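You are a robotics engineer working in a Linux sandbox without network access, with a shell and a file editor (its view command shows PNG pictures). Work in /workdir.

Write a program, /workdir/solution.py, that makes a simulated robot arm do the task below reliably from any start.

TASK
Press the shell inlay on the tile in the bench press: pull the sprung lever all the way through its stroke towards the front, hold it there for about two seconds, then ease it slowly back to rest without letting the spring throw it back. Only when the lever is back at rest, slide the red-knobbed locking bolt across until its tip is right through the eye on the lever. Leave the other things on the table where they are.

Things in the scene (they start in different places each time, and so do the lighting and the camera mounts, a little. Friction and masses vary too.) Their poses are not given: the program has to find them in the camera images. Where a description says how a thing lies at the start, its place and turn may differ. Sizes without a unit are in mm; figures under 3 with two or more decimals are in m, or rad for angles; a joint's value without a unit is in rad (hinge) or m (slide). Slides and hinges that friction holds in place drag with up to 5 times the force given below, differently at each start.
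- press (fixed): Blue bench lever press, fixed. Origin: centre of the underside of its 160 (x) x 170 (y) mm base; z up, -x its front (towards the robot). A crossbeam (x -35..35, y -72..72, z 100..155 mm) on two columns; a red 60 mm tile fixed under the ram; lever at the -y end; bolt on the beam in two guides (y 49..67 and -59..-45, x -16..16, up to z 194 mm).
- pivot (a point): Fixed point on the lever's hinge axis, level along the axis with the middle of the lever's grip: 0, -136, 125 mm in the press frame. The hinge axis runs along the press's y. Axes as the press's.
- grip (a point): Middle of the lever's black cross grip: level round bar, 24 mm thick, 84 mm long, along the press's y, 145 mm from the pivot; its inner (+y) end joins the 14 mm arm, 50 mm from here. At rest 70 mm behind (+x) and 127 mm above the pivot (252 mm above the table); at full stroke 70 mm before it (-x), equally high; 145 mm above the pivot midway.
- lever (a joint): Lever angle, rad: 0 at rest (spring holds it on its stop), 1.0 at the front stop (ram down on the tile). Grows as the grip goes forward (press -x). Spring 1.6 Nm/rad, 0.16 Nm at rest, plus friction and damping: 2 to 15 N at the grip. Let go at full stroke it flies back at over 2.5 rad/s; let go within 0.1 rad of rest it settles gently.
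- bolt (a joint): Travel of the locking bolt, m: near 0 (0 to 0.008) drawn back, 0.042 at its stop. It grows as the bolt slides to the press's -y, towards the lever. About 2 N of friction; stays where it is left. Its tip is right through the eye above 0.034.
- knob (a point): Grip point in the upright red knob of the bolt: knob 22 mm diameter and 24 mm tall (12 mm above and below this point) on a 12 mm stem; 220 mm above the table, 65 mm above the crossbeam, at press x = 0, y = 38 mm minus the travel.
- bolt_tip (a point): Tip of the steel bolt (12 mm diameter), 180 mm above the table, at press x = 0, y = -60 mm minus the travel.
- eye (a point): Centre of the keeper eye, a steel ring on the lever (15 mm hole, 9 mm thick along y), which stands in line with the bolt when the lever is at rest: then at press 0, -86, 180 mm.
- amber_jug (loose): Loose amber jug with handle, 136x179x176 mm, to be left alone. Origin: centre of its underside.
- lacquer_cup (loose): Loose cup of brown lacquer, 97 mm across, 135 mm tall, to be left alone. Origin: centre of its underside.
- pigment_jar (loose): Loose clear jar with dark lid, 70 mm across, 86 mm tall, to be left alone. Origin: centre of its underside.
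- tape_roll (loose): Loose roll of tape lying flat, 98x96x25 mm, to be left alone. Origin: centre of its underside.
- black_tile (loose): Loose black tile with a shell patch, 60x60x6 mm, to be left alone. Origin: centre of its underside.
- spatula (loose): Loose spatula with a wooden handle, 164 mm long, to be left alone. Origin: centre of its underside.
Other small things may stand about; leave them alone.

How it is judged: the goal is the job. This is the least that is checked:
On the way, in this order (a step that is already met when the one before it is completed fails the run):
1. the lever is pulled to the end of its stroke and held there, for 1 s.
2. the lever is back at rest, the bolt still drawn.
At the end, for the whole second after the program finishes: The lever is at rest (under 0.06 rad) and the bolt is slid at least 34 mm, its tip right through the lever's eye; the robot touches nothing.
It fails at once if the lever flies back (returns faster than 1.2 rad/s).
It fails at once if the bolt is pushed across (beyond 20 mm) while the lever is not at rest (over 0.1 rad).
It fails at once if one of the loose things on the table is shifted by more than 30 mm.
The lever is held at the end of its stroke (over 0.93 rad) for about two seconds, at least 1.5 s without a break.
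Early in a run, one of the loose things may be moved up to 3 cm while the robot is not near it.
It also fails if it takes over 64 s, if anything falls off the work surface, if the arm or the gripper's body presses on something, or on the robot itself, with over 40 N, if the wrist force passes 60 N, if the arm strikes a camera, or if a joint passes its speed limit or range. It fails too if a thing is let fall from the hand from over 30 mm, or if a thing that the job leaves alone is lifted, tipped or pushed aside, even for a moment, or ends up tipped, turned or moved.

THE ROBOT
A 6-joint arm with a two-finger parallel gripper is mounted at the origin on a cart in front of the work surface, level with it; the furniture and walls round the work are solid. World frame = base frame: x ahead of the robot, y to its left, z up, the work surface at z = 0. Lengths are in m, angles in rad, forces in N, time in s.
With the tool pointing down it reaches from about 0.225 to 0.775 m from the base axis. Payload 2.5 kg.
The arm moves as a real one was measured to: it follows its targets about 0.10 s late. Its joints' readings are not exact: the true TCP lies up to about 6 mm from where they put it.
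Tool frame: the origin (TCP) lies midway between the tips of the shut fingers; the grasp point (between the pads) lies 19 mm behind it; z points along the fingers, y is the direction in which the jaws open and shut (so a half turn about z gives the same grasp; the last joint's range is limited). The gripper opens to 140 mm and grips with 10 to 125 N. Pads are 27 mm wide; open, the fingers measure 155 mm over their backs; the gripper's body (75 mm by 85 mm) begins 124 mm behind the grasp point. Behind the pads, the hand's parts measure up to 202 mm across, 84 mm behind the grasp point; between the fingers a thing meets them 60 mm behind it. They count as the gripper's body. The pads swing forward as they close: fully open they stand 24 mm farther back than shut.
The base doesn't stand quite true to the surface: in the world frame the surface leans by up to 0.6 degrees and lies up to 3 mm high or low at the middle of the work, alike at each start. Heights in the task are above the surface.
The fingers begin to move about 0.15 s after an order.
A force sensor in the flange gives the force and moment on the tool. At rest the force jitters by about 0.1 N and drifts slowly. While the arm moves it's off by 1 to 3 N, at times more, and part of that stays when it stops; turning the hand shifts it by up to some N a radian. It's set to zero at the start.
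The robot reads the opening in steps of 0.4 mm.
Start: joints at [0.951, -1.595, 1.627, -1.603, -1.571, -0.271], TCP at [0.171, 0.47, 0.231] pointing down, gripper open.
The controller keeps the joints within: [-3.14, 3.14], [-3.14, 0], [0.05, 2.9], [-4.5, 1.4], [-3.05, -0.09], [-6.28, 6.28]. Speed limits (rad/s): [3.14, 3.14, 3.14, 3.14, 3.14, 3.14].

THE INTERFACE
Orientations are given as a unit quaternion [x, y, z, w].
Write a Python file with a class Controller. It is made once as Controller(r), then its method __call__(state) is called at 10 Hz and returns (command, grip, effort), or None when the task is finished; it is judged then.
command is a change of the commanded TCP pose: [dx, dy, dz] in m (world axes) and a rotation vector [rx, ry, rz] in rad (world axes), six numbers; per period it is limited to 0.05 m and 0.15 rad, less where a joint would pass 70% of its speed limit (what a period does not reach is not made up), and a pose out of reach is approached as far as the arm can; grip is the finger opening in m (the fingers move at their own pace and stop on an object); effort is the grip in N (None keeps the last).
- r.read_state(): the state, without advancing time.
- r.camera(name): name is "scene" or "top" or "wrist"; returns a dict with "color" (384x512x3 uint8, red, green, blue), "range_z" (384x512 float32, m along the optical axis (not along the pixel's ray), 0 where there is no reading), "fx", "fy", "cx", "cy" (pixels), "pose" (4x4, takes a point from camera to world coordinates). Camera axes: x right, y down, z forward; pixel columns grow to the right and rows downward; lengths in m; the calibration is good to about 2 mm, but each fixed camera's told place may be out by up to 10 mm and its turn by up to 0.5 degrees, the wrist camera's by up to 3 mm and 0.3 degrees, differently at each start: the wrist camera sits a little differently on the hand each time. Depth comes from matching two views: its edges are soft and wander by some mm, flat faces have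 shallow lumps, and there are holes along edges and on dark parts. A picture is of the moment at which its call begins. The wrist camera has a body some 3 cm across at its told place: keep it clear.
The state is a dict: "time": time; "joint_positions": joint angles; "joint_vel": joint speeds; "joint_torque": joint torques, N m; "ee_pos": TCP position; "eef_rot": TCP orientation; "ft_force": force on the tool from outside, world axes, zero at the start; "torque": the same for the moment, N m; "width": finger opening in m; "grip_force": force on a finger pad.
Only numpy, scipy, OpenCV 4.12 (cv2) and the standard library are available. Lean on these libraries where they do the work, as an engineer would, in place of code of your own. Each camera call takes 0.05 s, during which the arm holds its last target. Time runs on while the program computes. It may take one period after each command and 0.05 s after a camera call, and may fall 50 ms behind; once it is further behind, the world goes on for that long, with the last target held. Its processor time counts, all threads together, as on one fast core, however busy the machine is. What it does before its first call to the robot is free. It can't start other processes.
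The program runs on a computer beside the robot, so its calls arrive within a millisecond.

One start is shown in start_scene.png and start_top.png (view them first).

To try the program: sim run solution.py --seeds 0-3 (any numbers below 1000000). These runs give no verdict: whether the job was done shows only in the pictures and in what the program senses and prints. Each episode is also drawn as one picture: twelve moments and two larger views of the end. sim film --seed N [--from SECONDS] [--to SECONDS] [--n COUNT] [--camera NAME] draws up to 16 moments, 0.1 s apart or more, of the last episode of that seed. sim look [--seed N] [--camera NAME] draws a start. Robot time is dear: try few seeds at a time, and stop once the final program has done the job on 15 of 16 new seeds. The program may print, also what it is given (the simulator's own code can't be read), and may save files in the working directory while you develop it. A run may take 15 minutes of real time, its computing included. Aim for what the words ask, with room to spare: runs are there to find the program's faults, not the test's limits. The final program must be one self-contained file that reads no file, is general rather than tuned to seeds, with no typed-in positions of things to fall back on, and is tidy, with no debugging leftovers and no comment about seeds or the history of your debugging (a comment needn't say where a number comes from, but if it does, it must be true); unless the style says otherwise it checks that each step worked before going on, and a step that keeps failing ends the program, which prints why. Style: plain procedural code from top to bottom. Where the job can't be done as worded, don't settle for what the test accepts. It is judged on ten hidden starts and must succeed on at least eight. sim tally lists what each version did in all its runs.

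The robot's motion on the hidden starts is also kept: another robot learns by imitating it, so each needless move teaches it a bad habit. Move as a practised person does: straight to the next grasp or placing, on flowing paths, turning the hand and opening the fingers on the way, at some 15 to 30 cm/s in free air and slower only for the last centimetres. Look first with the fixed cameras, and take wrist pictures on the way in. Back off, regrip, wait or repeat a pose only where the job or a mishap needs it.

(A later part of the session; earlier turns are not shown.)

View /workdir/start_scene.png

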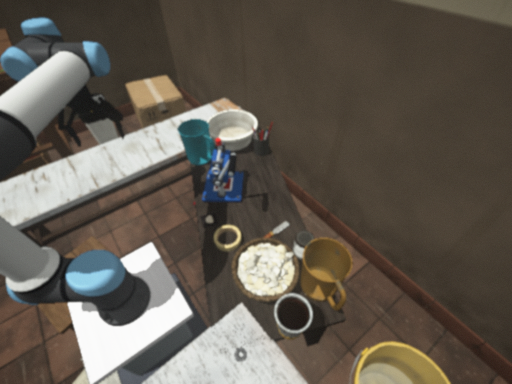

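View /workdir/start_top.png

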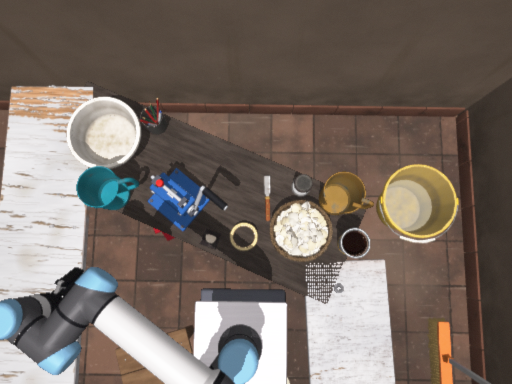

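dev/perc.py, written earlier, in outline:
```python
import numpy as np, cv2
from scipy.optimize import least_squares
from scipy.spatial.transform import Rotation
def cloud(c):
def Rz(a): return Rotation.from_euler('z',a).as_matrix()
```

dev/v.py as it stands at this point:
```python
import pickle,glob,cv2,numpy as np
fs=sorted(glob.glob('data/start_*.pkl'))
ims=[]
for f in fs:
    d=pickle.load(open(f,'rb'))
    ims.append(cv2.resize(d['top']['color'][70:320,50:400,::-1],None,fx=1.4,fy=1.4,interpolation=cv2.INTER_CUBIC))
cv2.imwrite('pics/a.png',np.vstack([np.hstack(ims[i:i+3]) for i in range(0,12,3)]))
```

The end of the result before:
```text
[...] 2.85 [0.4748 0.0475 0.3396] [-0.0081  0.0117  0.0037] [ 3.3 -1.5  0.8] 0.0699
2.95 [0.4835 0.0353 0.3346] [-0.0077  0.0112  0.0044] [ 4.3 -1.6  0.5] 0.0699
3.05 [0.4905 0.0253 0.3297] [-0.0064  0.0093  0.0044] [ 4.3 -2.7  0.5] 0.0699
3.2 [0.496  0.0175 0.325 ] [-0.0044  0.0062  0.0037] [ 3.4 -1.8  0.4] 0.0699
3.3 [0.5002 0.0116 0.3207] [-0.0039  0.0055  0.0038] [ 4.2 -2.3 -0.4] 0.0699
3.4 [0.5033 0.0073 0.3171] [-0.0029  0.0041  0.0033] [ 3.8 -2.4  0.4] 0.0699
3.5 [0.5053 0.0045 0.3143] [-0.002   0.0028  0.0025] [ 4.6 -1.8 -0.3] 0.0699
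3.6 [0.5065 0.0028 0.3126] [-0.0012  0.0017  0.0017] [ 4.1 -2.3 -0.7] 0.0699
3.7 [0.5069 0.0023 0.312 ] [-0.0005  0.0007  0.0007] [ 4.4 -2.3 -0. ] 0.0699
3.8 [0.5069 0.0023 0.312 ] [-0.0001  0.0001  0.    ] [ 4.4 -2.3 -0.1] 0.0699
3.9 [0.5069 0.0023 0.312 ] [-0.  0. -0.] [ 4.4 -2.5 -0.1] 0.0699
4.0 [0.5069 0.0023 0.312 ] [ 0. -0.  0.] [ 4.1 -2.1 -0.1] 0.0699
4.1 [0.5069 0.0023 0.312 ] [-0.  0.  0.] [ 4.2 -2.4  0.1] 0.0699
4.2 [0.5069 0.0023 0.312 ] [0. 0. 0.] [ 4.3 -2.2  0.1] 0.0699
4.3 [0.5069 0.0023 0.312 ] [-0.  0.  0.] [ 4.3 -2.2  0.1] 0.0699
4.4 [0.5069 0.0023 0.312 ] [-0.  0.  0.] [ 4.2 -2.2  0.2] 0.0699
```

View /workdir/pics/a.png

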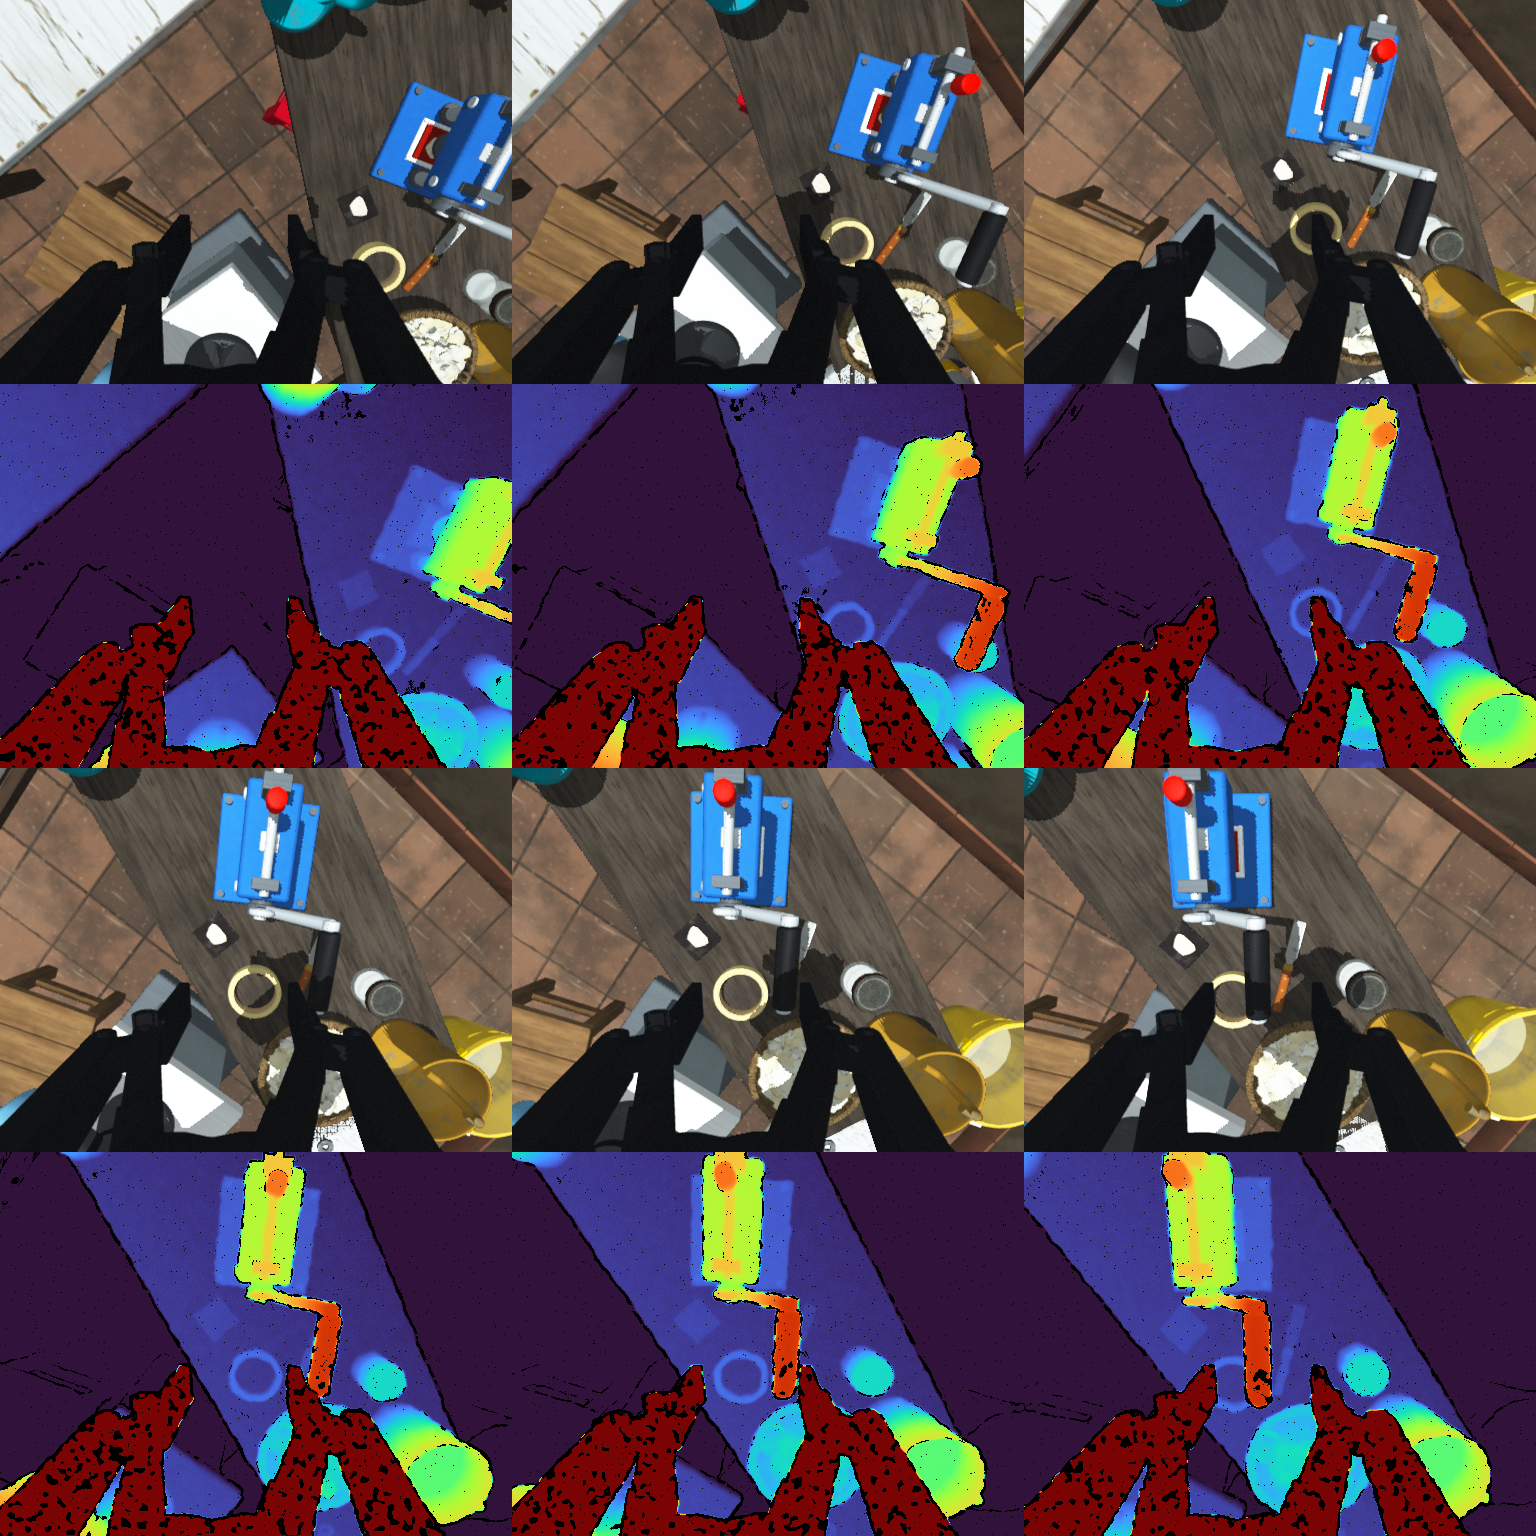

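```bash
cd /workdir; cat > dev/fit.py <<'E'
from perc import *
def box(p,c,h):
    q=np.abs(p-c)-h
    return np.linalg.norm(np.maximum(q,0),axis=1)+np.minimum(q.max(1),0)
def rod(p,c,ax,r,h):
    q=p-c; a=np.abs(q[:,ax])-h; b=np.linalg.norm(np.delete(q,ax,1),axis=1)-r
    return np.hypot(np.maximum(a,0),np.maximum(b,0))+np.minimum(np.maximum(a,b),0)
def sdf(p,trav):
    return np.stack([box(p,[0,0,.1275],[.035,.072,.0275]),rod(p,[.07,-.136,.252],1,.012,.042),rod(p,[0,.038-trav,.22],2,.011,.012),rod(p,[0,.01-trav,.18],1,.006,.07)])
def fit(P,x0):
    x=np.r_[x0]
    for gate in (.02,.008):
        L=(P-x[:3])@Rz(x[3]); d=sdf(L,x[4]); m=np.abs(d.min(0))<gate
        Q=P[m]; Q=Q[::max(1,len(Q)//1500)]
        res=least_squares(lambda x:sdf((Q-x[:3])@Rz(x[3]),x[4]).min(0),x,loss='cauchy',f_scale=.0015,x_scale=[1,1,1,10,1],max_nfev=15)
        x=res.x
    return x,np.median(np.abs(res.fun))
if __name__=='__main__':
    import glob,pickle,time
    np.set_printoptions(precision=4,suppress=True,linewidth=200)
    rows=[]
    for f in sorted(glob.glob('data/app_*.pkl')):
        d=pickle.load(open(f,'rb')); x0=np.r_[d['org'],d['yaw'],.004]; print(x0)
        for i,c in enumerate([d['top']]+[c for c,_ in d['pics']]):
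            P,ok=cloud(c); P=P[ok]; L=(P-x0[:3])@Rz(x0[3]); m=(np.abs(L[:,0])<.12)&(L[:,1]>-.21)&(L[:,1]<.11)&(L[:,2]>.09)&(L[:,2]<.285)
            t=time.time();x,e=fit(P[m],x0);print('  ',x,e,x[:3]+Rz(x[3])@[.07,-.136,.252],time.time()-t)
            if len(rows)<3 and i in (2,4,6):
                L=(P-x[:3])@Rz(x[3]);k=(np.abs(L[:,0])<.1)&(L[:,1]>-.2)&(L[:,1]<.11)&(L[:,2]>-.01)&(L[:,2]<.285);L=L[k];col=c['color'][ok][k][:,::-1]
                row=[]
                for a,b,oa,ob in((0,1,.1,.11),(0,2,.1,.29),(1,2,.2,.29)):
                    im=np.full((560,560 if a else 380,3),(200,255,200),np.uint8)
                    u=((L[:,a]+oa)*1800).astype(int);v=((ob-L[:,b])*1800).astype(int).clip(0,558)
                    for du in(0,1):
                        for dv in (0,1): im[v+dv,(u+du).clip(0,im.shape[1]-1)]=col
                    for cc,h in(([0,0,.1275],[.035,.072,.0275]),([.07,-.136,.252],[.012,.042,.012]),([0,.038-x[4],.22],[.011,.011,.012])):
                        cv2.rectangle(im,(int((cc[a]-h[a]+oa)*1800),int((ob-cc[b]-h[b])*1800)),(int((cc[a]+h[a]+oa)*1800),int((ob-cc[b]+h[b])*1800)),(255,0,255),1)
                    row.append(im)
                rows.append(np.hstack(row))
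    cv2.imwrite('pics/a.png',np.vstack(rows))
E
python3 dev/fit.py
```

View /workdir/pics/a.png

```text
[ 0.5818  0.1357 -0.     -0.9869  0.004 ]
   [ 0.5855  0.1359  0.0008 -0.9896  0.0015] 0.0025952334354736283 [0.5102 0.0027 0.2528] 0.1644129753112793
   [ 0.5692  0.1395 -0.0093 -0.9743  0.6094] 0.0009417060392918463 [0.496  0.0051 0.2427] 0.142425537109375
   [ 0.5755  0.144  -0.0084 -0.9758  0.0063] 0.0010775871090636623 [0.5021 0.0098 0.2436] 0.14740800857543945
   [ 0.5741  0.1437 -0.0071 -0.9743  0.0061] 0.0009946697969114883 [0.501  0.0094 0.2449] 0.18685507774353027
   [ 0.5726  0.1436 -0.0063 -0.9668  0.0071] 0.0009629656510841134 [0.5004 0.0088 0.2457] 0.17979168891906738
   [ 0.5705  0.1431 -0.0053 -0.961   0.0066] 0.0009101556362748099 [0.4991 0.0079 0.2467] 0.1958637237548828
   [ 0.5704  0.1426 -0.0046 -0.9629  0.0067] 0.0008737874115992191 [0.4987 0.0075 0.2474] 0.17966723442077637
[ 0.513   0.249  -0.0057 -0.3151  0.004 ]
   [ 0.5165  0.2552 -0.005  -0.3132 -0.0002] 0.002575733144504891 [0.5412 0.1042 0.247 ] 0.21422243118286133
   [ 0.5162  0.2501 -0.0071 -0.3064  0.0027] 0.000983675087304483 [0.5419 0.0993 0.2449] 0.21763300895690918
   [ 0.5159  0.2514 -0.0067 -0.3062  0.0034] 0.0008550282105656139 [0.5417 0.1006 0.2453] 0.18348383903503418
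   [ 0.5149  0.2509 -0.006  -0.3017  0.0015] 0.0009335361274386521 [0.5413 0.1003 0.246 ] 0.15735793113708496
   [ 0.5136  0.2506 -0.0054 -0.2988  0.0032] 0.0008895939186326293 [0.5405 0.1    0.2466] 0.19251441955566406
   [ 0.5125  0.2497 -0.0049 -0.297   0.0028] 0.0008607319739501393 [0.5397 0.0991 0.2471] 0.18577790260314941
   [ 0.512   0.2492 -0.0045 -0.2993  0.0035] 0.0008337046883344947 [0.5388 0.0986 0.2475] 0.14838075637817383
[ 0.6113  0.2062  0.005  -0.7592  0.004 ]
   [ 0.6121  0.2055  0.0056 -0.7471  0.0007] 0.002680373111758425 [0.5711 0.0582 0.2576] 0.14373993873596191
   [ 0.5968  0.2032 -0.0103 -0.7209 -0.6456] 0.0009364970310954956 [0.5596 0.0548 0.2417] 0.16521668434143066
   [ 0.6013  0.2094 -0.01   -0.7234  0.0061] 0.0009925843635626335 [0.5637 0.0611 0.242 ] 0.1813526153564453
   [ 0.5997  0.2082 -0.0092 -0.7231  0.0056] 0.0009502987631149536 [0.5621 0.0599 0.2428] 0.17453432083129883
   [ 0.5976  0.2076 -0.0088 -0.719   0.0048] 0.0009363062797922914 [0.5607 0.0591 0.2432] 0.19700264930725098
   [ 0.5964  0.2077 -0.0082 -0.7115  0.0056] 0.0008383807211236396 [0.5606 0.059  0.2438] 0.18013930320739746
   [ 0.5951  0.2064 -0.0077 -0.7147  0.0049] 0.0008812478094252507 [0.5588 0.0578 0.2443] 0.177994966506958
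```

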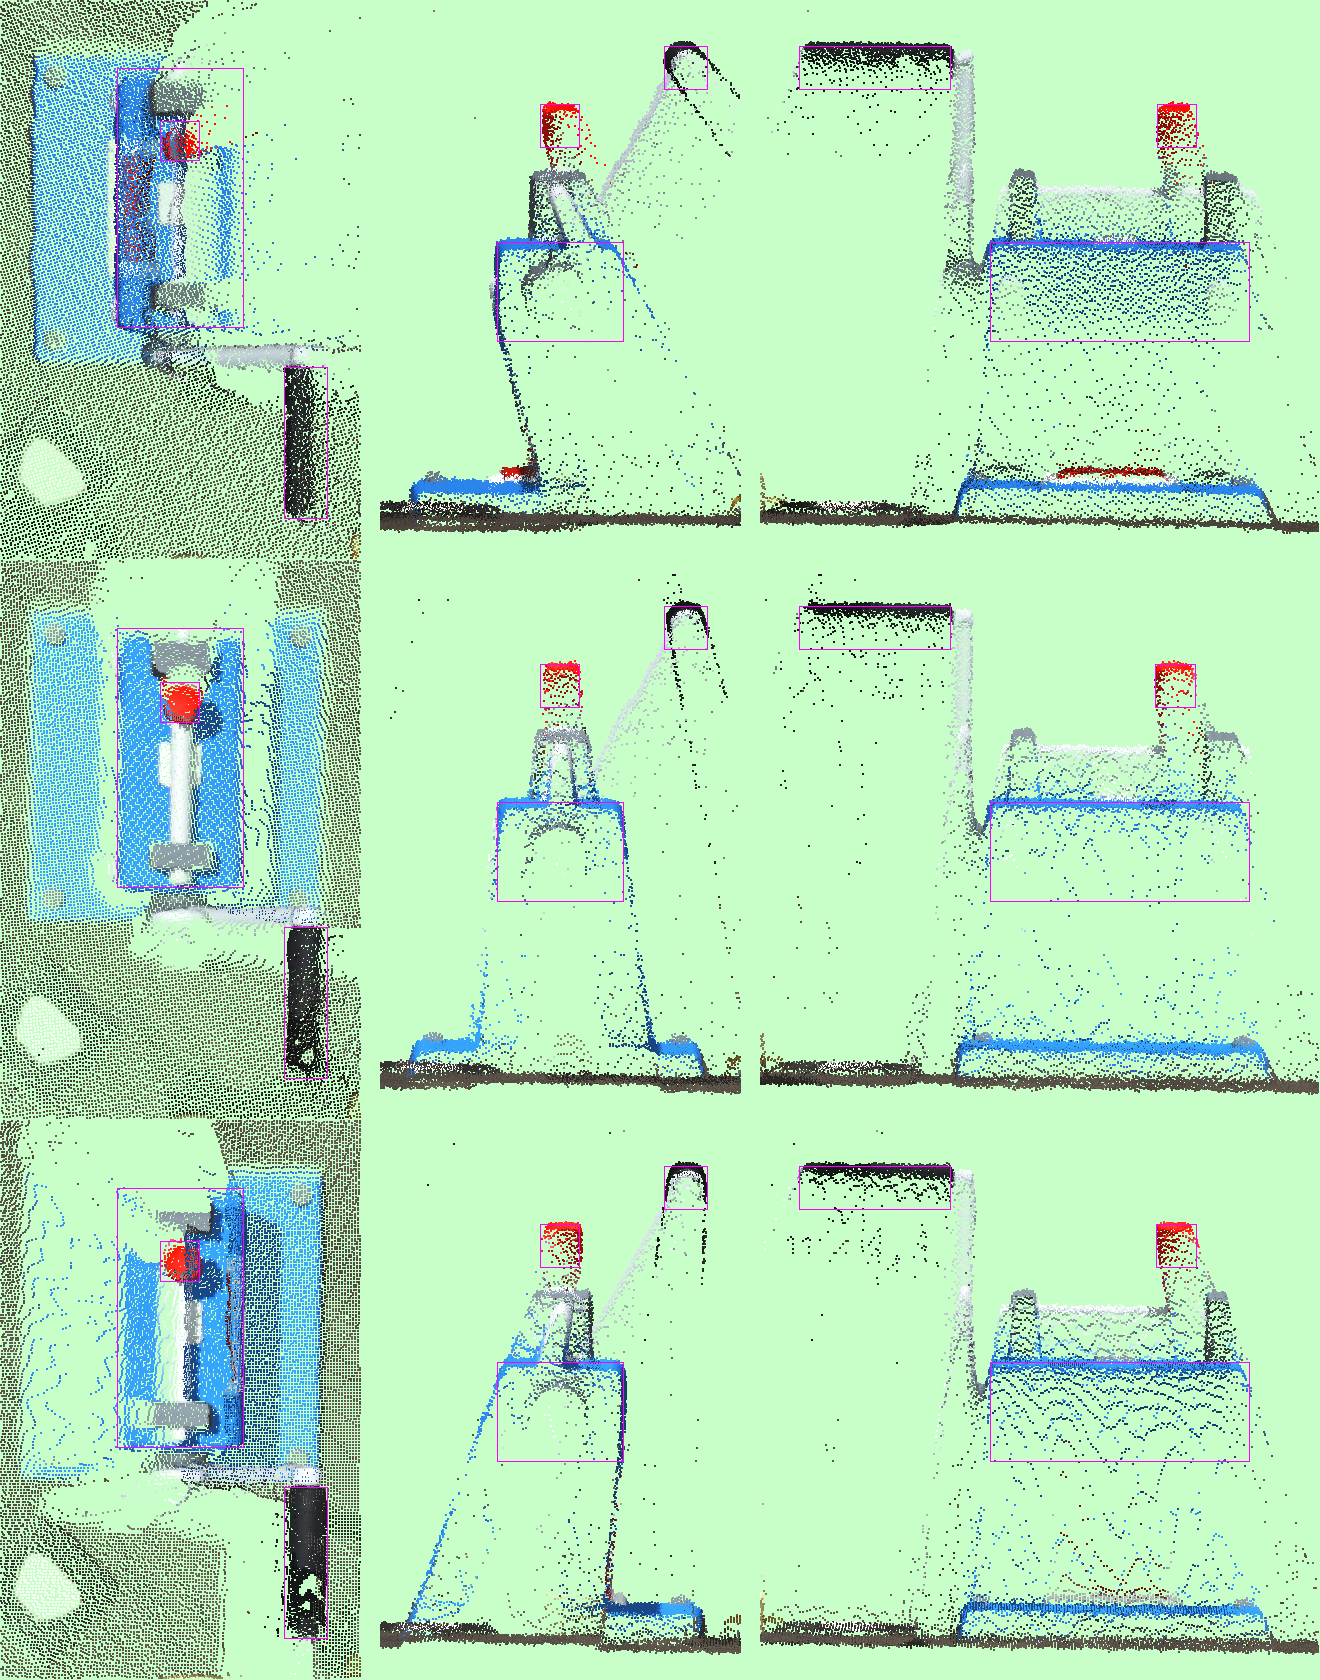

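```bash
cd /workdir; cat > solution.py <<'E'
"""Bench press: pull the lever, hold it, ease it back, then slide the locking bolt home.

The hand points down throughout, with its jaws along the press's x, which suits both the
lever's grip and the bolt's knob. The round grip turns between the pads during the stroke.
Units are m, rad, N and s. The job itself is the function `job` at the end of the file.
"""
from types import SimpleNamespace

import cv2
import numpy as np
from scipy.interpolate import CubicHermiteSpline
from scipy.optimize import least_squares
from scipy.spatial.transform import Rotation

PERIOD = 0.1
UP = np.array([0.0, 0.0, 1.0])
STILL = np.zeros(3)

# The press, in its own frame.
BEAM_CENTRE = np.array([0.0, 0.0, 0.1275])
BEAM_HALF = np.array([0.035, 0.072, 0.0275])
PIVOT = np.array([0.0, -0.136, 0.125])
LEVER_LENGTH = 0.145
STROKE = 1.0
GRIP_RADIUS = 0.012
KNOB_DRAWN = np.array([0.0, 0.038, 0.220])
KNOB_RADIUS = 0.011
BOLT_STOP = 0.042

# The hand.
PAD_DEPTH = 0.019           # from the fingertips back to the middle of the pads
KNOB_DEPTH = 0.014          # fingertips below the knob's middle, clear of the bolt's guide
OPENING = 0.06
LIGHT_EFFORT = 10.0
FIRM_EFFORT = 25.0


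class StepFailed(Exception):
    """A step did not work; the message says why."""


# ---------------------------------------------------------------- the press's geometry

def grip_point(angle):
    lean = STROKE / 2 - angle
    return PIVOT + LEVER_LENGTH * np.array([np.sin(lean), 0.0, np.cos(lean)])


def pull_direction(angle):
    lean = STROKE / 2 - angle
    return np.array([-np.cos(lean), 0.0, np.sin(lean)])


def knob_point(travel):
    return KNOB_DRAWN - [0.0, travel, 0.0]


def make_press(x, y, z, yaw, lever, bolt):
    c, s = np.cos(yaw), np.sin(yaw)
    axes = np.array([[c, -s, 0.0], [s, c, 0.0], [0.0, 0.0, 1.0]])
    return SimpleNamespace(origin=np.array([x, y, z]), axes=axes, yaw=yaw, lever=lever, bolt=bolt)


def to_world(press, point):
    return press.origin + press.axes @ point


def to_press(press, points):
    return (points - press.origin) @ press.axes


def surface_distance(excess):
    """Signed distance to a solid, from how far each point lies beyond each pair of its sides."""
    return np.linalg.norm(np.maximum(excess, 0), axis=0) + np.minimum(np.max(excess, axis=0), 0)


def part_distances(press, points):
    """Signed distances of world points to the crossbeam, the grip and the knob, a row each."""
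    local = to_press(press, points)
    beam = np.abs(local - BEAM_CENTRE) - BEAM_HALF
    gx, gy, gz = (local - grip_point(press.lever)).T
    kx, ky, kz = (local - knob_point(press.bolt)).T
    return np.array([surface_distance(beam.T),
                     surface_distance([np.hypot(gx, gz) - GRIP_RADIUS, np.abs(gy) - 0.042]),
                     surface_distance([np.hypot(kx, ky) - KNOB_RADIUS, np.abs(kz) - 0.012])])


# ---------------------------------------------------------------- seeing

def take_picture(r, camera):
    """World points at the height of the press's upper parts, and which are blue and red."""
    picture = r.camera(camera)
    step = 2 if camera == "wrist" else 1
    rows, cols = (step * index for index in np.nonzero(picture["range_z"][::step, ::step]))
    depth = picture["range_z"][rows, cols]
    seen = np.column_stack([(cols - picture["cx"]) / picture["fx"] * depth,
                            (rows - picture["cy"]) / picture["fy"] * depth, depth])
    points = seen @ picture["pose"][:3, :3].T + picture["pose"][:3, 3]
    keep = (points[:, 2] > 0.09) & (points[:, 2] < 0.29)
    hsv = cv2.cvtColor(picture["color"], cv2.COLOR_RGB2HSV)[rows[keep], cols[keep]]
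    hue, vivid = hsv[:, 0], hsv[:, 1] > 110
    return SimpleNamespace(points=points[keep], blue=vivid & (hue > 102) & (hue < 123),
                           red=vivid & ((hue < 9) | (hue > 170)))


def guess_press(view):
    """A first guess: a red knob with the blue beam under it and the grip beside it."""
    points, height = view.points, view.points[:, 2]
    knobs = points[view.red & (height > 0.19) & (height < 0.255)]
    blue = points[view.blue & (height > 0.125) & (height < 0.185)]
    if len(knobs) == 0:
        return None
    near = np.linalg.norm(knobs[:, None, :2] - blue[:, :2], axis=2) < 0.115
    beam = blue[near[np.argmax(near.sum(axis=1))]]
    if len(beam) < 30:
        return None
    centre = np.array(cv2.minAreaRect(beam[:, :2].astype(np.float32))[0])
    floor = np.median(beam[:, 2]) - BEAM_CENTRE[2] - BEAM_HALF[2]
    rest = grip_point(0.0)
    away = np.linalg.norm(points[:, :2] - centre, axis=1)
    grip = points[(away > 0.11) & (away < 0.21) & (np.abs(height - floor - rest[2]) < 0.02)]
    if len(grip) < 15:
        return None
    dx, dy = np.median(grip[:, :2], axis=0) - centre
    return make_press(*centre, floor, np.arctan2(dy, dx) - np.arctan2(rest[1], rest[0]), 0.0, 0.0)


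def fit_press(view, guess, reach):
    """Fit pose, lever angle and bolt travel to the points within `reach` of the guessed parts.

    Returns None if the picture does not bear the result out.
    """
    if guess is None:
        return None
    close = np.linalg.norm(view.points - to_world(guess, BEAM_CENTRE), axis=1) < 0.28
    points, blue, red = view.points[close], view.blue[close], view.red[close]
    parts = (part_distances(guess, points) < reach) & np.array([blue, ~blue & ~red, red])
    samples = [np.flatnonzero(part) for part in parts]
    samples = [sample[::len(sample) // 150 + 1] for sample in samples]
    if len(samples[0]) < 30:
        return None
    owner = np.repeat(np.arange(3), [len(sample) for sample in samples])
    points = points[np.concatenate(samples)]
    start = np.array([*guess.origin, guess.yaw, guess.lever, guess.bolt])

    def residuals(values):
        gaps = part_distances(make_press(*values), points)[owner, np.arange(len(owner))]
        # The last two terms keep a joint where it was guessed when its part is hidden.
        return np.append(gaps, (values - start)[4:] * [0.01, 0.07])

    result = least_squares(residuals, start, loss="soft_l1", f_scale=0.001,
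                           x_scale=[1, 1, 1, 8, 8, 1], ftol=1e-3, max_nfev=25)
    press = make_press(*result.x)
    on_surface = np.abs(result.fun[:-2]) < 0.004
    press.sees_beam, press.sees_grip, press.sees_knob = (
        on_surface[owner == part].sum() >= max(8, 0.5 * len(samples[part])) for part in range(3))
    return press if press.sees_beam else None
E
cat > dev/tf.py <<'E'
import sys;sys.path.insert(0,'.')
from solution import *
import glob,pickle,time
np.set_printoptions(precision=4,suppress=True,linewidth=200)
class R:
    def __init__(s,c): s.c=c
    def camera(s,n): return s.c
def sh(p): return None if p is None else (np.r_[p.origin,p.yaw,p.lever,p.bolt],int(p.sees_grip),int(p.sees_knob),to_world(p,grip_point(p.lever)),to_world(p,knob_point(p.bolt)))
for f in sorted(glob.glob('data/start_*.pkl')):
    d=pickle.load(open(f,'rb'))
    for n in('top','scene'):
        t=time.process_time();v=take_picture(R(d[n]),n);p=fit_press(v,guess_press(v),.02);print(n[:3],*(sh(p) or [None]),round(time.process_time()-t,3))
rng=np.random.default_rng(0)
for f in sorted(glob.glob('data/app_*.pkl')):
    d=pickle.load(open(f,'rb'));v=take_picture(R(d['top']),'top');p0=fit_press(v,guess_press(v),.02);print('top',*sh(p0))
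    for c,_ in d['pics']:
        t=time.process_time();v=take_picture(R(c),'wrist');p=fit_press(v,p0,.03);t=time.process_time()-t;p2=fit_press(v,p,.006) if p else None
        errs=[]
        for k in range(20):
            g=make_press(*(p.origin+rng.uniform(-1,1,3)*[.022,.022,.016]),p.yaw+rng.uniform(-.06,.06),0,0);q=fit_press(v,g,.03)
            errs.append(9 if q is None else np.linalg.norm(sh(q)[3]-sh(p)[3]))
        print('   ',*sh(p),round(t,3),np.max(errs).round(4));print('     ',*sh(p2))
E
python3 dev/tf.py
```

```text
top [ 0.5856  0.1386  0.0009 -1.0074 -0.0244  0.0024] 1 1 [0.5093 0.0046 0.2514] [0.6157 0.1577 0.2209] 0.537
sce [ 0.5732  0.1358  0.0061 -0.9965  0.0021  0.0065] 1 1 [0.4966 0.0038 0.2585] [0.5997 0.1529 0.2261] 0.253
top [ 0.6135  0.2098  0.0051 -0.7665 -0.0185  0.0019] 1 1 [0.571 0.062 0.256] [0.6386 0.2358 0.2251] 0.331
sce [ 0.5943  0.2153 -0.0052 -0.7188 -0.0096 -0.0024] 1 1 [0.558  0.0664 0.2464] [0.6209 0.2457 0.2148] 0.207
top [ 0.6146  0.043   0.0031 -0.4827 -0.0228 -0.0004] 1 1 [ 0.6156 -0.1111  0.2537] [0.6324 0.077  0.2231] 0.302
sce [ 0.6112  0.0527 -0.0058 -0.4731  0.0083 -0.0006] 1 1 [ 0.6102 -0.0995  0.247 ] [0.6288 0.0871 0.2142] 0.322
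top [ 0.5173  0.2643 -0.006  -0.373  -0.0514  0.0056] 1 1 [0.5384 0.11   0.2425] [0.5291 0.2945 0.214 ] 0.288
sce [ 0.5256  0.2478 -0.0035 -0.344  -0.0187 -0.0011] 1 1 [0.5474 0.0955 0.2475] [0.5388 0.2846 0.2165] 0.271
top [ 0.5705  0.1019 -0.0084 -0.8821 -0.0078  0.0049] 1 1 [ 0.5103 -0.039   0.2433] [0.596  0.1229 0.2116] 0.286
sce [ 0.5608  0.1005  0.0029 -0.8302 -0.0159  0.0049] 1 1 [ 0.5087 -0.0441  0.254 ] [0.5852 0.1228 0.2229] 0.289
top [ 0.6135  0.274  -0.0049 -0.8714 -0.0442 -0.0019] 1 1 [0.5578 0.129  0.2442] [0.644  0.2997 0.2151] 0.3
sce [ 0.6083  0.2671 -0.0005 -0.934  -0.0591  0.0068] 1 1 [0.5447 0.1244 0.2474] [0.6334 0.2856 0.2195] 0.255
top [ 0.6297  0.1889  0.0013 -0.8679 -0.0153  0.007 ] 1 1 [0.5721 0.0465 0.2524] [0.6534 0.209  0.2213] 0.444
sce [ 0.6266  0.2004  0.0047 -0.8722 -0.0338  0.0117] 1 1 [0.5699 0.0565 0.2545] [0.6467 0.2173 0.2247] 0.365
top [ 0.5093  0.2593 -0.0033 -0.43   -0.0372  0.0019] 1 1 [0.52   0.1047 0.2463] [0.5244 0.2921 0.2167] 0.207
sce [ 0.5039  0.2567 -0.0034 -0.4361 -0.0297 -0.0025] 1 1 [0.5128 0.1025 0.2467] [0.521  0.2934 0.2166] 0.318
top [ 0.4964  0.1991  0.0029 -0.5744 -0.032   0.0089] 1 1 [0.4843 0.045  0.2529] [0.5123 0.2236 0.2229] 0.239
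sce [ 0.4983  0.1968 -0.0042 -0.5287  0.0054  0.0033] 1 1 [0.4891 0.0447 0.2485] [0.5158 0.2268 0.2158] 0.541
top [ 0.586   0.1312 -0.0032 -1.1914 -0.0379  0.0005] 1 1 [0.4872 0.0118 0.2463] [0.6208 0.1451 0.2168] 0.415
sce [ 0.5823  0.127   0.0064 -1.1833  0.0099 -0.0006] 1 1 [0.4822 0.0124 0.2593] [0.618  0.1416 0.2264] 0.344
top [ 0.5883  0.1903  0.0005 -0.4174 -0.0215  0.006 ] 1 1 [0.5992 0.0367 0.2512] [0.6013 0.2196 0.2205] 0.315
sce [ 0.5682  0.1885  0.0046 -0.3993 -0.0254  0.005 ] 1 1 [0.5824 0.0349 0.2551] [0.5811 0.2189 0.2246] 0.238
top [ 0.6358  0.1772 -0.0062 -0.5144 -0.0299 -0.0021] 1 1 [0.6327 0.0228 0.2439] [0.6556 0.2121 0.2138] 0.222
sce [ 0.635   0.1761 -0.0105 -0.452   0.0225 -0.0016] 1 1 [0.6355 0.0246 0.2433] [0.6523 0.2117 0.2095] 0.225
top [ 0.5856  0.1386  0.0009 -1.0074 -0.0244  0.0024] 1 1 [0.5093 0.0046 0.2514] [0.6157 0.1577 0.2209]
    [ 0.577   0.1443 -0.0092 -0.9765 -0.0244  0.0024] 0 0 [0.505  0.008  0.2414] [0.6066 0.1642 0.2108] 0.174 0.0125
      [ 0.5745  0.1426 -0.0094 -0.9785 -0.0244  0.0024] 0 0 [0.5022 0.0064 0.2411] [0.604  0.1624 0.2106]
    [ 0.5796  0.1455 -0.009  -0.9691  0.0138  0.0109] 1 1 [0.5059 0.0127 0.2442] [0.602  0.1609 0.211 ] 0.047 0.0173
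      [ 0.5794  0.1451 -0.009  -0.9667  0.017   0.0106] 1 1 [0.5057 0.0124 0.2444] [0.6019 0.1606 0.211 ]
    [ 0.5773  0.1448 -0.0078 -0.9609  0.0161  0.0099] 1 1 [0.5045 0.0117 0.2455] [0.6003 0.1609 0.2122] 0.058 0.0009
      [ 0.5766  0.144  -0.0079 -0.959   0.0194  0.009 ] 1 1 [0.5037 0.0111 0.2456] [0.6003 0.1607 0.2121]
    [ 0.5766  0.1458 -0.0067 -0.9558  0.0128  0.0117] 1 1 [0.5047 0.0119 0.2464] [0.5981 0.161  0.2133] 0.05 0.001
      [ 0.5766  0.1456 -0.0067 -0.958   0.0129  0.0117] 1 1 [0.5044 0.0119 0.2464] [0.5981 0.1608 0.2133]
    [ 0.5741  0.1446 -0.0059 -0.9521  0.0112  0.01  ] 1 1 [0.5028 0.0103 0.2472] [0.5969 0.1609 0.2141] 0.049 0.0041
      [ 0.5735  0.1437 -0.0059 -0.9513  0.0174  0.0089] 1 1 [0.5019 0.0099 0.2476] [0.5972 0.1606 0.2141]
    [ 0.5738  0.1451 -0.0049 -0.9533  0.0099  0.0109] 1 1 [0.5025 0.0108 0.248 ] [0.5959 0.1608 0.2151] 0.035 0.0017
      [ 0.574   0.1448 -0.0051 -0.9553  0.0117  0.0108] 1 1 [0.5023 0.0108 0.2479] [0.5962 0.1605 0.2149]
top [ 0.5173  0.2643 -0.006  -0.373  -0.0514  0.0056] 1 1 [0.5384 0.11   0.2425] [0.5291 0.2945 0.214 ]
    [ 0.5202  0.2596 -0.0075 -0.3288 -0.0135  0.0115] 1 1 [0.5437 0.1078 0.2438] [0.5288 0.2846 0.2125] 0.112 0.0213
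      [ 0.52    0.2579 -0.0073 -0.3113  0.0002  0.0102] 1 1 [0.5444 0.1072 0.2449] [0.5285 0.2844 0.2127]
    [ 0.5184  0.2593 -0.007  -0.3128 -0.0082  0.0115] 1 1 [0.5437 0.1081 0.2447] [0.5266 0.2844 0.213 ] 0.036 0.0166
      [ 0.5184  0.2593 -0.007  -0.3089 -0.0065  0.0116] 1 1 [0.544  0.1083 0.2448] [0.5264 0.2845 0.213 ]
    [ 0.517   0.2581 -0.0065 -0.3096 -0.0071  0.0092] 1 1 [0.5426 0.1071 0.2453] [0.5258 0.2855 0.2135] 0.025 0.0154
      [ 0.5187  0.2596 -0.0063 -0.3122 -0.006   0.0115] 1 1 [0.5438 0.1086 0.2455] [0.5268 0.2848 0.2137]
    [ 0.5158  0.2571 -0.0057 -0.3062 -0.0089  0.0104] 1 1 [0.5421 0.1062 0.246 ] [0.5241 0.2834 0.2143] 0.018 0.0012
      [ 0.5164  0.2575 -0.0056 -0.3059 -0.0063  0.0109] 1 1 [0.5425 0.1067 0.2462] [0.5245 0.2834 0.2144]
    [ 0.5131  0.254  -0.0048 -0.3021 -0.0099  0.0075] 1 1 [0.5402 0.1031 0.2467] [0.5222 0.2831 0.2152] 0.025 0.0019
      [ 0.5129  0.2525 -0.0049 -0.2985 -0.0079  0.006 ] 1 1 [0.5403 0.1017 0.2468] [0.5224 0.2831 0.2151]
    [ 0.5128  0.2525 -0.0046 -0.3033 -0.0121  0.0068] 1 1 [0.54   0.1015 0.2468] [0.5221 0.2823 0.2154] 0.037 0.0008
      [ 0.5129  0.2511 -0.0046 -0.3028 -0.0094  0.0053] 1 1 [0.5398 0.1002 0.247 ] [0.5227 0.2823 0.2154]
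top [ 0.6135  0.2098  0.0051 -0.7665 -0.0185  0.0019] 1 1 [0.571 0.062 0.256] [0.6386 0.2358 0.2251]
    [ 0.6001  0.2068 -0.0105 -0.7303 -0.0185  0.0019] 0 0 [0.5629 0.0575 0.2404] [0.6242 0.2337 0.2095] 0.142 0.0131
      [ 0.5994  0.2062 -0.0106 -0.7225 -0.0185  0.0019] 0 0 [0.5634 0.0567 0.2404] [0.6233 0.2333 0.2094]
    [ 0.6033  0.211  -0.0102 -0.7148  0.0075  0.0088] 1 1 [0.566  0.0634 0.2426] [0.6225 0.2331 0.2098] 0.044 0.0178
      [ 0.6034  0.2111 -0.0102 -0.7106  0.01    0.0088] 1 1 [0.5664 0.0635 0.2428] [0.6224 0.2333 0.2098]
    [ 0.6026  0.2106 -0.0097 -0.711   0.0124  0.0098] 1 1 [0.5654 0.0632 0.2434] [0.6211 0.232  0.2103] 0.042 0.0023
      [ 0.6023  0.2104 -0.0096 -0.7092  0.0128  0.0093] 1 1 [0.5653 0.063  0.2435] [0.621  0.2321 0.2104]
    [ 0.6008  0.2106 -0.0089 -0.7095  0.0086  0.0095] 1 1 [0.5641 0.0628 0.2439] [0.6193 0.2322 0.2111] 0.038 0.0047
      [ 0.6012  0.2105 -0.009  -0.7125  0.0088  0.0098] 1 1 [0.564  0.0629 0.2438] [0.6196 0.2318 0.211 ]
    [ 0.5989  0.2096 -0.0088 -0.7034  0.012   0.0091] 1 1 [0.5628 0.0619 0.2443] [0.6176 0.2317 0.2112] 0.045 0.003
      [ 0.5985  0.2092 -0.0087 -0.7013  0.0132  0.0086] 1 1 [0.5626 0.0616 0.2444] [0.6175 0.2317 0.2113]
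    [ 0.5986  0.2097 -0.008  -0.709   0.0072  0.0094] 1 1 [0.5621 0.0619 0.2447] [0.6173 0.2315 0.212 ] 0.043 0.0027
      [ 0.5983  0.2093 -0.008  -0.7089  0.0083  0.0088] 1 1 [0.5617 0.0615 0.2448] [0.6173 0.2315 0.212 ]
```

```bash
cd /workdir; python3 - <<'E'
s=open('solution.py').read()
a=s.index('def to_press'); b=s.index('def surface_distance')
s=s[:a]+s[b:]
a=s.index('def part_distances'); b=s.index('# ---------------------------------------------------------------- seeing')
s=s[:a]+'''def part_distances(press, points):
    """Signed distances of world points to the crossbeam, the lever and the knob, a row each."""
    local = np.einsum("ni,ij->nj", points - press.origin, press.axes)
    beam = surface_distance((np.abs(local - BEAM_CENTRE) - BEAM_HALF).T)
    x, y, z = (local - grip_point(press.lever)).T
    grip = surface_distance([np.hypot(x, z) - GRIP_RADIUS, np.abs(y) - GRIP_LENGTH / 2])
    tx, _, tz = pull_direction(press.lever)
    across, outwards = x * tx + z * tz, x * tz - z * tx
    upper_arm = surface_distance([np.hypot(across, y - ARM_OFFSET) - ARM_RADIUS,
                                  np.abs(outwards + 0.02) - 0.028])
    x, y, z = (local - knob_point(press.bolt)).T
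    knob = surface_distance([np.hypot(x, y) - KNOB_RADIUS, np.abs(z) - KNOB_HEIGHT / 2])
    return np.array([beam, np.minimum(grip, upper_arm), knob])


'''+s[b:]
s=s.replace('''GRIP_RADIUS = 0.012
''','''GRIP_RADIUS = 0.012
GRIP_LENGTH = 0.084
ARM_RADIUS = 0.007
ARM_OFFSET = 0.050          # along y from the middle of the grip
''').replace('''KNOB_RADIUS = 0.011
''','''KNOB_RADIUS = 0.011
KNOB_HEIGHT = 0.024
''')
s=s.replace('''seen @ picture["pose"][:3, :3].T + picture''','''np.einsum("ij,nj->ni", picture["pose"][:3, :3], seen) + picture''')
a=s.index('def fit_press')
s=s[:a]+'''def fit_press(view, guess, reach):
    """Fit pose, lever angle and bolt travel to the points within `reach` of the guessed parts.

    The result says which parts the picture bears out; it is None if the beam is not among them.
    """
    if guess is None:
        return None
    close = np.linalg.norm(view.points - to_world(guess, BEAM_CENTRE), axis=1) < 0.26
    points, blue, red = view.points[close], view.blue[close], view.red[close]
    parts = (part_distances(guess, points) < reach) & np.array([blue, ~blue & ~red, red])
    samples = [np.flatnonzero(part) for part in parts]
    samples = [sample[::len(sample) // 150 + 1] for sample in samples]
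    if len(samples[0]) < 30:
        return None
    owner = np.repeat(np.arange(3), [len(sample) for sample in samples])
    points = points[np.concatenate(samples)]
    start = np.array([*guess.origin, guess.yaw, guess.lever, guess.bolt])

    def residuals(values):
        gaps = part_distances(make_press(*values), points)[owner, np.arange(len(owner))]
        # The last two terms keep a joint where it was guessed when its part is hidden.
        return np.append(gaps, (values - start)[4:] * [0.01, 0.07])

    result = least_squares(residuals, start, loss="soft_l1", f_scale=0.001,
                           x_scale=[1, 1, 1, 8, 8, 1], ftol=1e-3, max_nfev=20)
    press = make_press(*result.x)
    on_surface = np.abs(result.fun[:-2]) < 0.004
    sees_beam, press.sees_lever, press.sees_knob = (
        on_surface[owner == part].sum() >= max(8, 0.4 * len(samples[part])) for part in range(3))
    return press if sees_beam else None


def look(r, camera, guess=None):
    """The press as one picture shows it, or None."""
    view = take_picture(r, camera)
    rough = fit_press(view, guess or guess_press(view), 0.03)
    return fit_press(view, rough, 0.005)
'''
open('solution.py','w').write(s)
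E
cat > dev/tf.py <<'E'
import sys;sys.path.insert(0,'.')
from solution import *
import glob,pickle,time
np.set_printoptions(precision=4,suppress=True,linewidth=200)
class R:
    def __init__(s,c): s.c=c
    def camera(s,n): return s.c
def sh(p): return [None] if p is None else (np.r_[p.origin,p.yaw,p.lever,p.bolt],int(p.sees_lever),int(p.sees_knob),to_world(p,grip_point(p.lever)),to_world(p,knob_point(p.bolt)))
for f in sorted(glob.glob('data/start_*.pkl')):
    d=pickle.load(open(f,'rb'))
    for n in('top','scene'):
        t=time.process_time();p=look(R(d[n]),n);print(n[:3],*sh(p),round(time.process_time()-t,3))
rng=np.random.default_rng(0)
for f in sorted(glob.glob('data/app_*.pkl')):
    d=pickle.load(open(f,'rb'));p0=look(R(d['top']),'top');print('top',*sh(p0))
    for c,_ in d['pics']:
        t=time.process_time();p=look(R(c),'wrist',p0);t=time.process_time()-t
        errs=[]
        for k in range(20):
            g=make_press(*(p.origin+rng.uniform(-1,1,3)*[.022,.022,.016]),p.yaw+rng.uniform(-.06,.06),0,0);q=look(R(c),'wrist',g)
            errs.append(9 if q is None else np.linalg.norm(sh(q)[3]-sh(p)[3]))
        print('   ',*sh(p),round(t,3),np.max(errs).round(4))
E
python3 dev/tf.py
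```

```text
top [ 0.5845  0.1389  0.0003 -1.0082 -0.0271  0.0018] 1 1 [0.5084 0.0046 0.2506] [0.6152 0.1582 0.2203] 0.16
sce [ 0.5735  0.1364  0.0074 -1.0062 -0.0119  0.0071] 1 1 [0.4966 0.0036 0.2588] [0.5996 0.153  0.2274] 0.094
top [ 0.6105  0.2076  0.0049 -0.7973 -0.0212 -0.0018] 1 1 [0.5637 0.061  0.2557] [0.639  0.2355 0.2249] 0.083
sce [ 0.5944  0.2157 -0.0052 -0.7234 -0.0127 -0.0013] 1 1 [0.5577 0.0667 0.2461] [0.6204 0.2452 0.2148] 0.075
top [ 0.6145  0.0413  0.0025 -0.4719 -0.0148 -0.0018] 1 1 [ 0.6163 -0.1123  0.2537] [0.6327 0.0768 0.2225] 0.081
sce [ 0.6115  0.0507 -0.0062 -0.4696  0.0175 -0.0019] 1 1 [ 0.61   -0.1011  0.2472] [0.6296 0.0862 0.2138] 0.077
top [ 0.5166  0.2608 -0.0061 -0.373  -0.0444  0.0027] 1 1 [0.5369 0.1068 0.2429] [0.5294 0.2936 0.2139] 0.073
sce [ 0.5266  0.247  -0.0047 -0.327   0.0046 -0.0007] 1 1 [0.5482 0.096  0.2478] [0.5391 0.2836 0.2153] 0.087
top [ 0.5707  0.0983 -0.0077 -0.8749 -0.0173  0.0037] 1 1 [ 0.5123 -0.0439  0.2433] [0.5971 0.1204 0.2123] 0.077
sce [ 0.561   0.0999  0.0023 -0.8271 -0.0071  0.0044] 1 1 [ 0.5085 -0.044   0.254 ] [0.5857 0.1226 0.2223] 0.086
top [ 0.6133  0.2675 -0.0055 -0.8779 -0.021  -0.0058] 1 1 [0.5548 0.1251 0.2453] [0.647  0.2954 0.2145] 0.075
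sce [ 0.6099  0.2674 -0.002  -0.9305 -0.0399  0.0089] 1 1 [0.5454 0.1264 0.2473] [0.6332 0.2848 0.218 ] 0.09
top [ 0.6291  0.1911  0.0006 -0.8611 -0.0123  0.0078] 1 1 [0.5722 0.0486 0.252 ] [0.652  0.2108 0.2206] 0.083
sce [ 0.6261  0.1988  0.0042 -0.8734 -0.0278  0.0107] 1 1 [0.5688 0.0554 0.2545] [0.647  0.2163 0.2242] 0.088
top [ 0.5093  0.2576 -0.0048 -0.4077 -0.0103  0.0014] 1 1 [0.5203 0.1047 0.2467] [0.5238 0.2912 0.2152] 0.091
sce [ 0.5045  0.2549 -0.0043 -0.4325 -0.0168 -0.0028] 1 1 [0.5126 0.1014 0.2468] [0.5216 0.2919 0.2157] 0.085
top [ 0.493   0.1951  0.0027 -0.5602 -0.0289  0.0039] 1 1 [0.4827 0.041  0.2529] [0.5111 0.224  0.2227] 0.076
sce [ 0.5024  0.1944 -0.004  -0.5594  0.0068  0.0035] 1 1 [0.4884 0.0427 0.2487] [0.5207 0.2236 0.216 ] 0.08
top [ 0.5793  0.127  -0.0046 -1.2234 -0.0256 -0.0095] 1 1 [0.4762 0.0123 0.2459] [0.6239 0.1431 0.2154] 0.097
sce [ 0.5813  0.1267  0.0062 -1.1809  0.0083 -0.001 ] 1 1 [0.4816 0.0116 0.259 ] [0.6174 0.1415 0.2262] 0.088
top [ 0.5868  0.187   0.0011 -0.4335 -0.0304  0.0027] 1 1 [0.5962 0.0328 0.2512] [0.6016 0.219  0.2211] 0.086
sce [ 0.5682  0.1879  0.0043 -0.3898 -0.0158  0.0054] 1 1 [0.5827 0.0349 0.2554] [0.5807 0.2181 0.2243] 0.081
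top [ 0.6354  0.174  -0.0072 -0.5647 -0.0338 -0.0036] 1 1 [0.625  0.0196 0.2426] [0.6577 0.2091 0.2128] 0.083
sce [ 0.6353  0.1764 -0.0108 -0.4544  0.0234 -0.0006] 1 1 [0.6354 0.025  0.2431] [0.6522 0.211  0.2092] 0.089
top [ 0.5845  0.1389  0.0003 -1.0082 -0.0271  0.0018] 1 1 [0.5084 0.0046 0.2506] [0.6152 0.1582 0.2203]
    [ 0.5764  0.1443 -0.0096 -0.9789  0.054   0.0018] 0 0 [0.4984 0.0165 0.2462] [0.6065 0.1645 0.2104] 0.063 0.0533
    [ 0.5757  0.1428 -0.0089 -0.9684  0.0158  0.0061] 1 1 [0.5019 0.0101 0.2445] [0.6019 0.1609 0.2111] 0.061 0.0172
    [ 0.5735  0.1417 -0.0078 -0.967   0.0131  0.0053] 1 1 [0.5001 0.0087 0.2453] [0.6004 0.1603 0.2122] 0.054 0.0003
    [ 0.5714  0.1415 -0.0067 -0.9586  0.0127  0.005 ] 1 1 [0.4991 0.0078 0.2464] [0.5983 0.1605 0.2133] 0.06 0.0003
    [ 0.5703  0.141  -0.006  -0.9553  0.0155  0.0046] 1 1 [0.4983 0.0073 0.2473] [0.5976 0.1603 0.214 ] 0.067 0.0004
    [ 0.5697  0.1417 -0.0049 -0.9596  0.007   0.0056] 1 1 [0.4977 0.0074 0.2478] [0.5962 0.1603 0.2151] 0.043 0.0006
top [ 0.5166  0.2608 -0.0061 -0.373  -0.0444  0.0027] 1 1 [0.5369 0.1068 0.2429] [0.5294 0.2936 0.2139]
    [ 0.5172  0.2506 -0.0074 -0.3119 -0.0021  0.003 ] 1 1 [0.5418 0.0998 0.2447] [0.5279 0.2839 0.2126] 0.067 0.0214
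    [ 0.5157  0.2496 -0.0069 -0.3055 -0.0009  0.0014] 1 1 [0.5412 0.0989 0.2453] [0.5267 0.2845 0.2131] 0.046 0.0005
    [ 0.5152  0.2498 -0.0064 -0.3122 -0.0044  0.0011] 1 1 [0.5401 0.0989 0.2455] [0.5266 0.285  0.2136] 0.04 0.0005
    [ 0.5134  0.249  -0.0055 -0.3055 -0.0063  0.002 ] 1 1 [0.5396 0.0982 0.2463] [0.5243 0.2834 0.2145] 0.051 0.0006
    [ 0.5123  0.2489 -0.0051 -0.3027 -0.0078  0.0021] 1 1 [0.5391 0.098  0.2466] [0.523  0.2831 0.2149] 0.03 0.0003
    [ 0.5117  0.248  -0.0047 -0.3059 -0.0097  0.0021] 1 1 [0.5382 0.097  0.2469] [0.5226 0.2823 0.2153] 0.038 0.0002
top [ 0.6105  0.2076  0.0049 -0.7973 -0.0212 -0.0018] 1 1 [0.5637 0.061  0.2557] [0.639  0.2355 0.2249]
    [ 0.5997  0.2066 -0.0107 -0.7325  0.0584 -0.0018] 0 0 [0.5549 0.0641 0.2454] [0.6264 0.2362 0.2093] 0.039 0.0521
    [ 0.5996  0.2067 -0.0103 -0.7151  0.0089  0.0031] 1 1 [0.562  0.0591 0.2425] [0.6224 0.233  0.2097] 0.035 0.0176
    [ 0.5986  0.2058 -0.0097 -0.7126  0.0133  0.0036] 1 1 [0.561  0.0586 0.2435] [0.6211 0.2318 0.2103] 0.054 0.0005
    [ 0.5972  0.2055 -0.009  -0.7185  0.0073  0.0035] 1 1 [0.5593 0.058  0.2438] [0.6199 0.2315 0.211 ] 0.04 0.001
    [ 0.5955  0.2052 -0.0087 -0.701   0.0135  0.0035] 1 1 [0.5596 0.0576 0.2445] [0.6177 0.2316 0.2113] 0.051 0.0006
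    [ 0.5949  0.2051 -0.008  -0.7089  0.0076  0.0034] 1 1 [0.5584 0.0572 0.2448] [0.6175 0.2314 0.212 ] 0.052 0.0006
```

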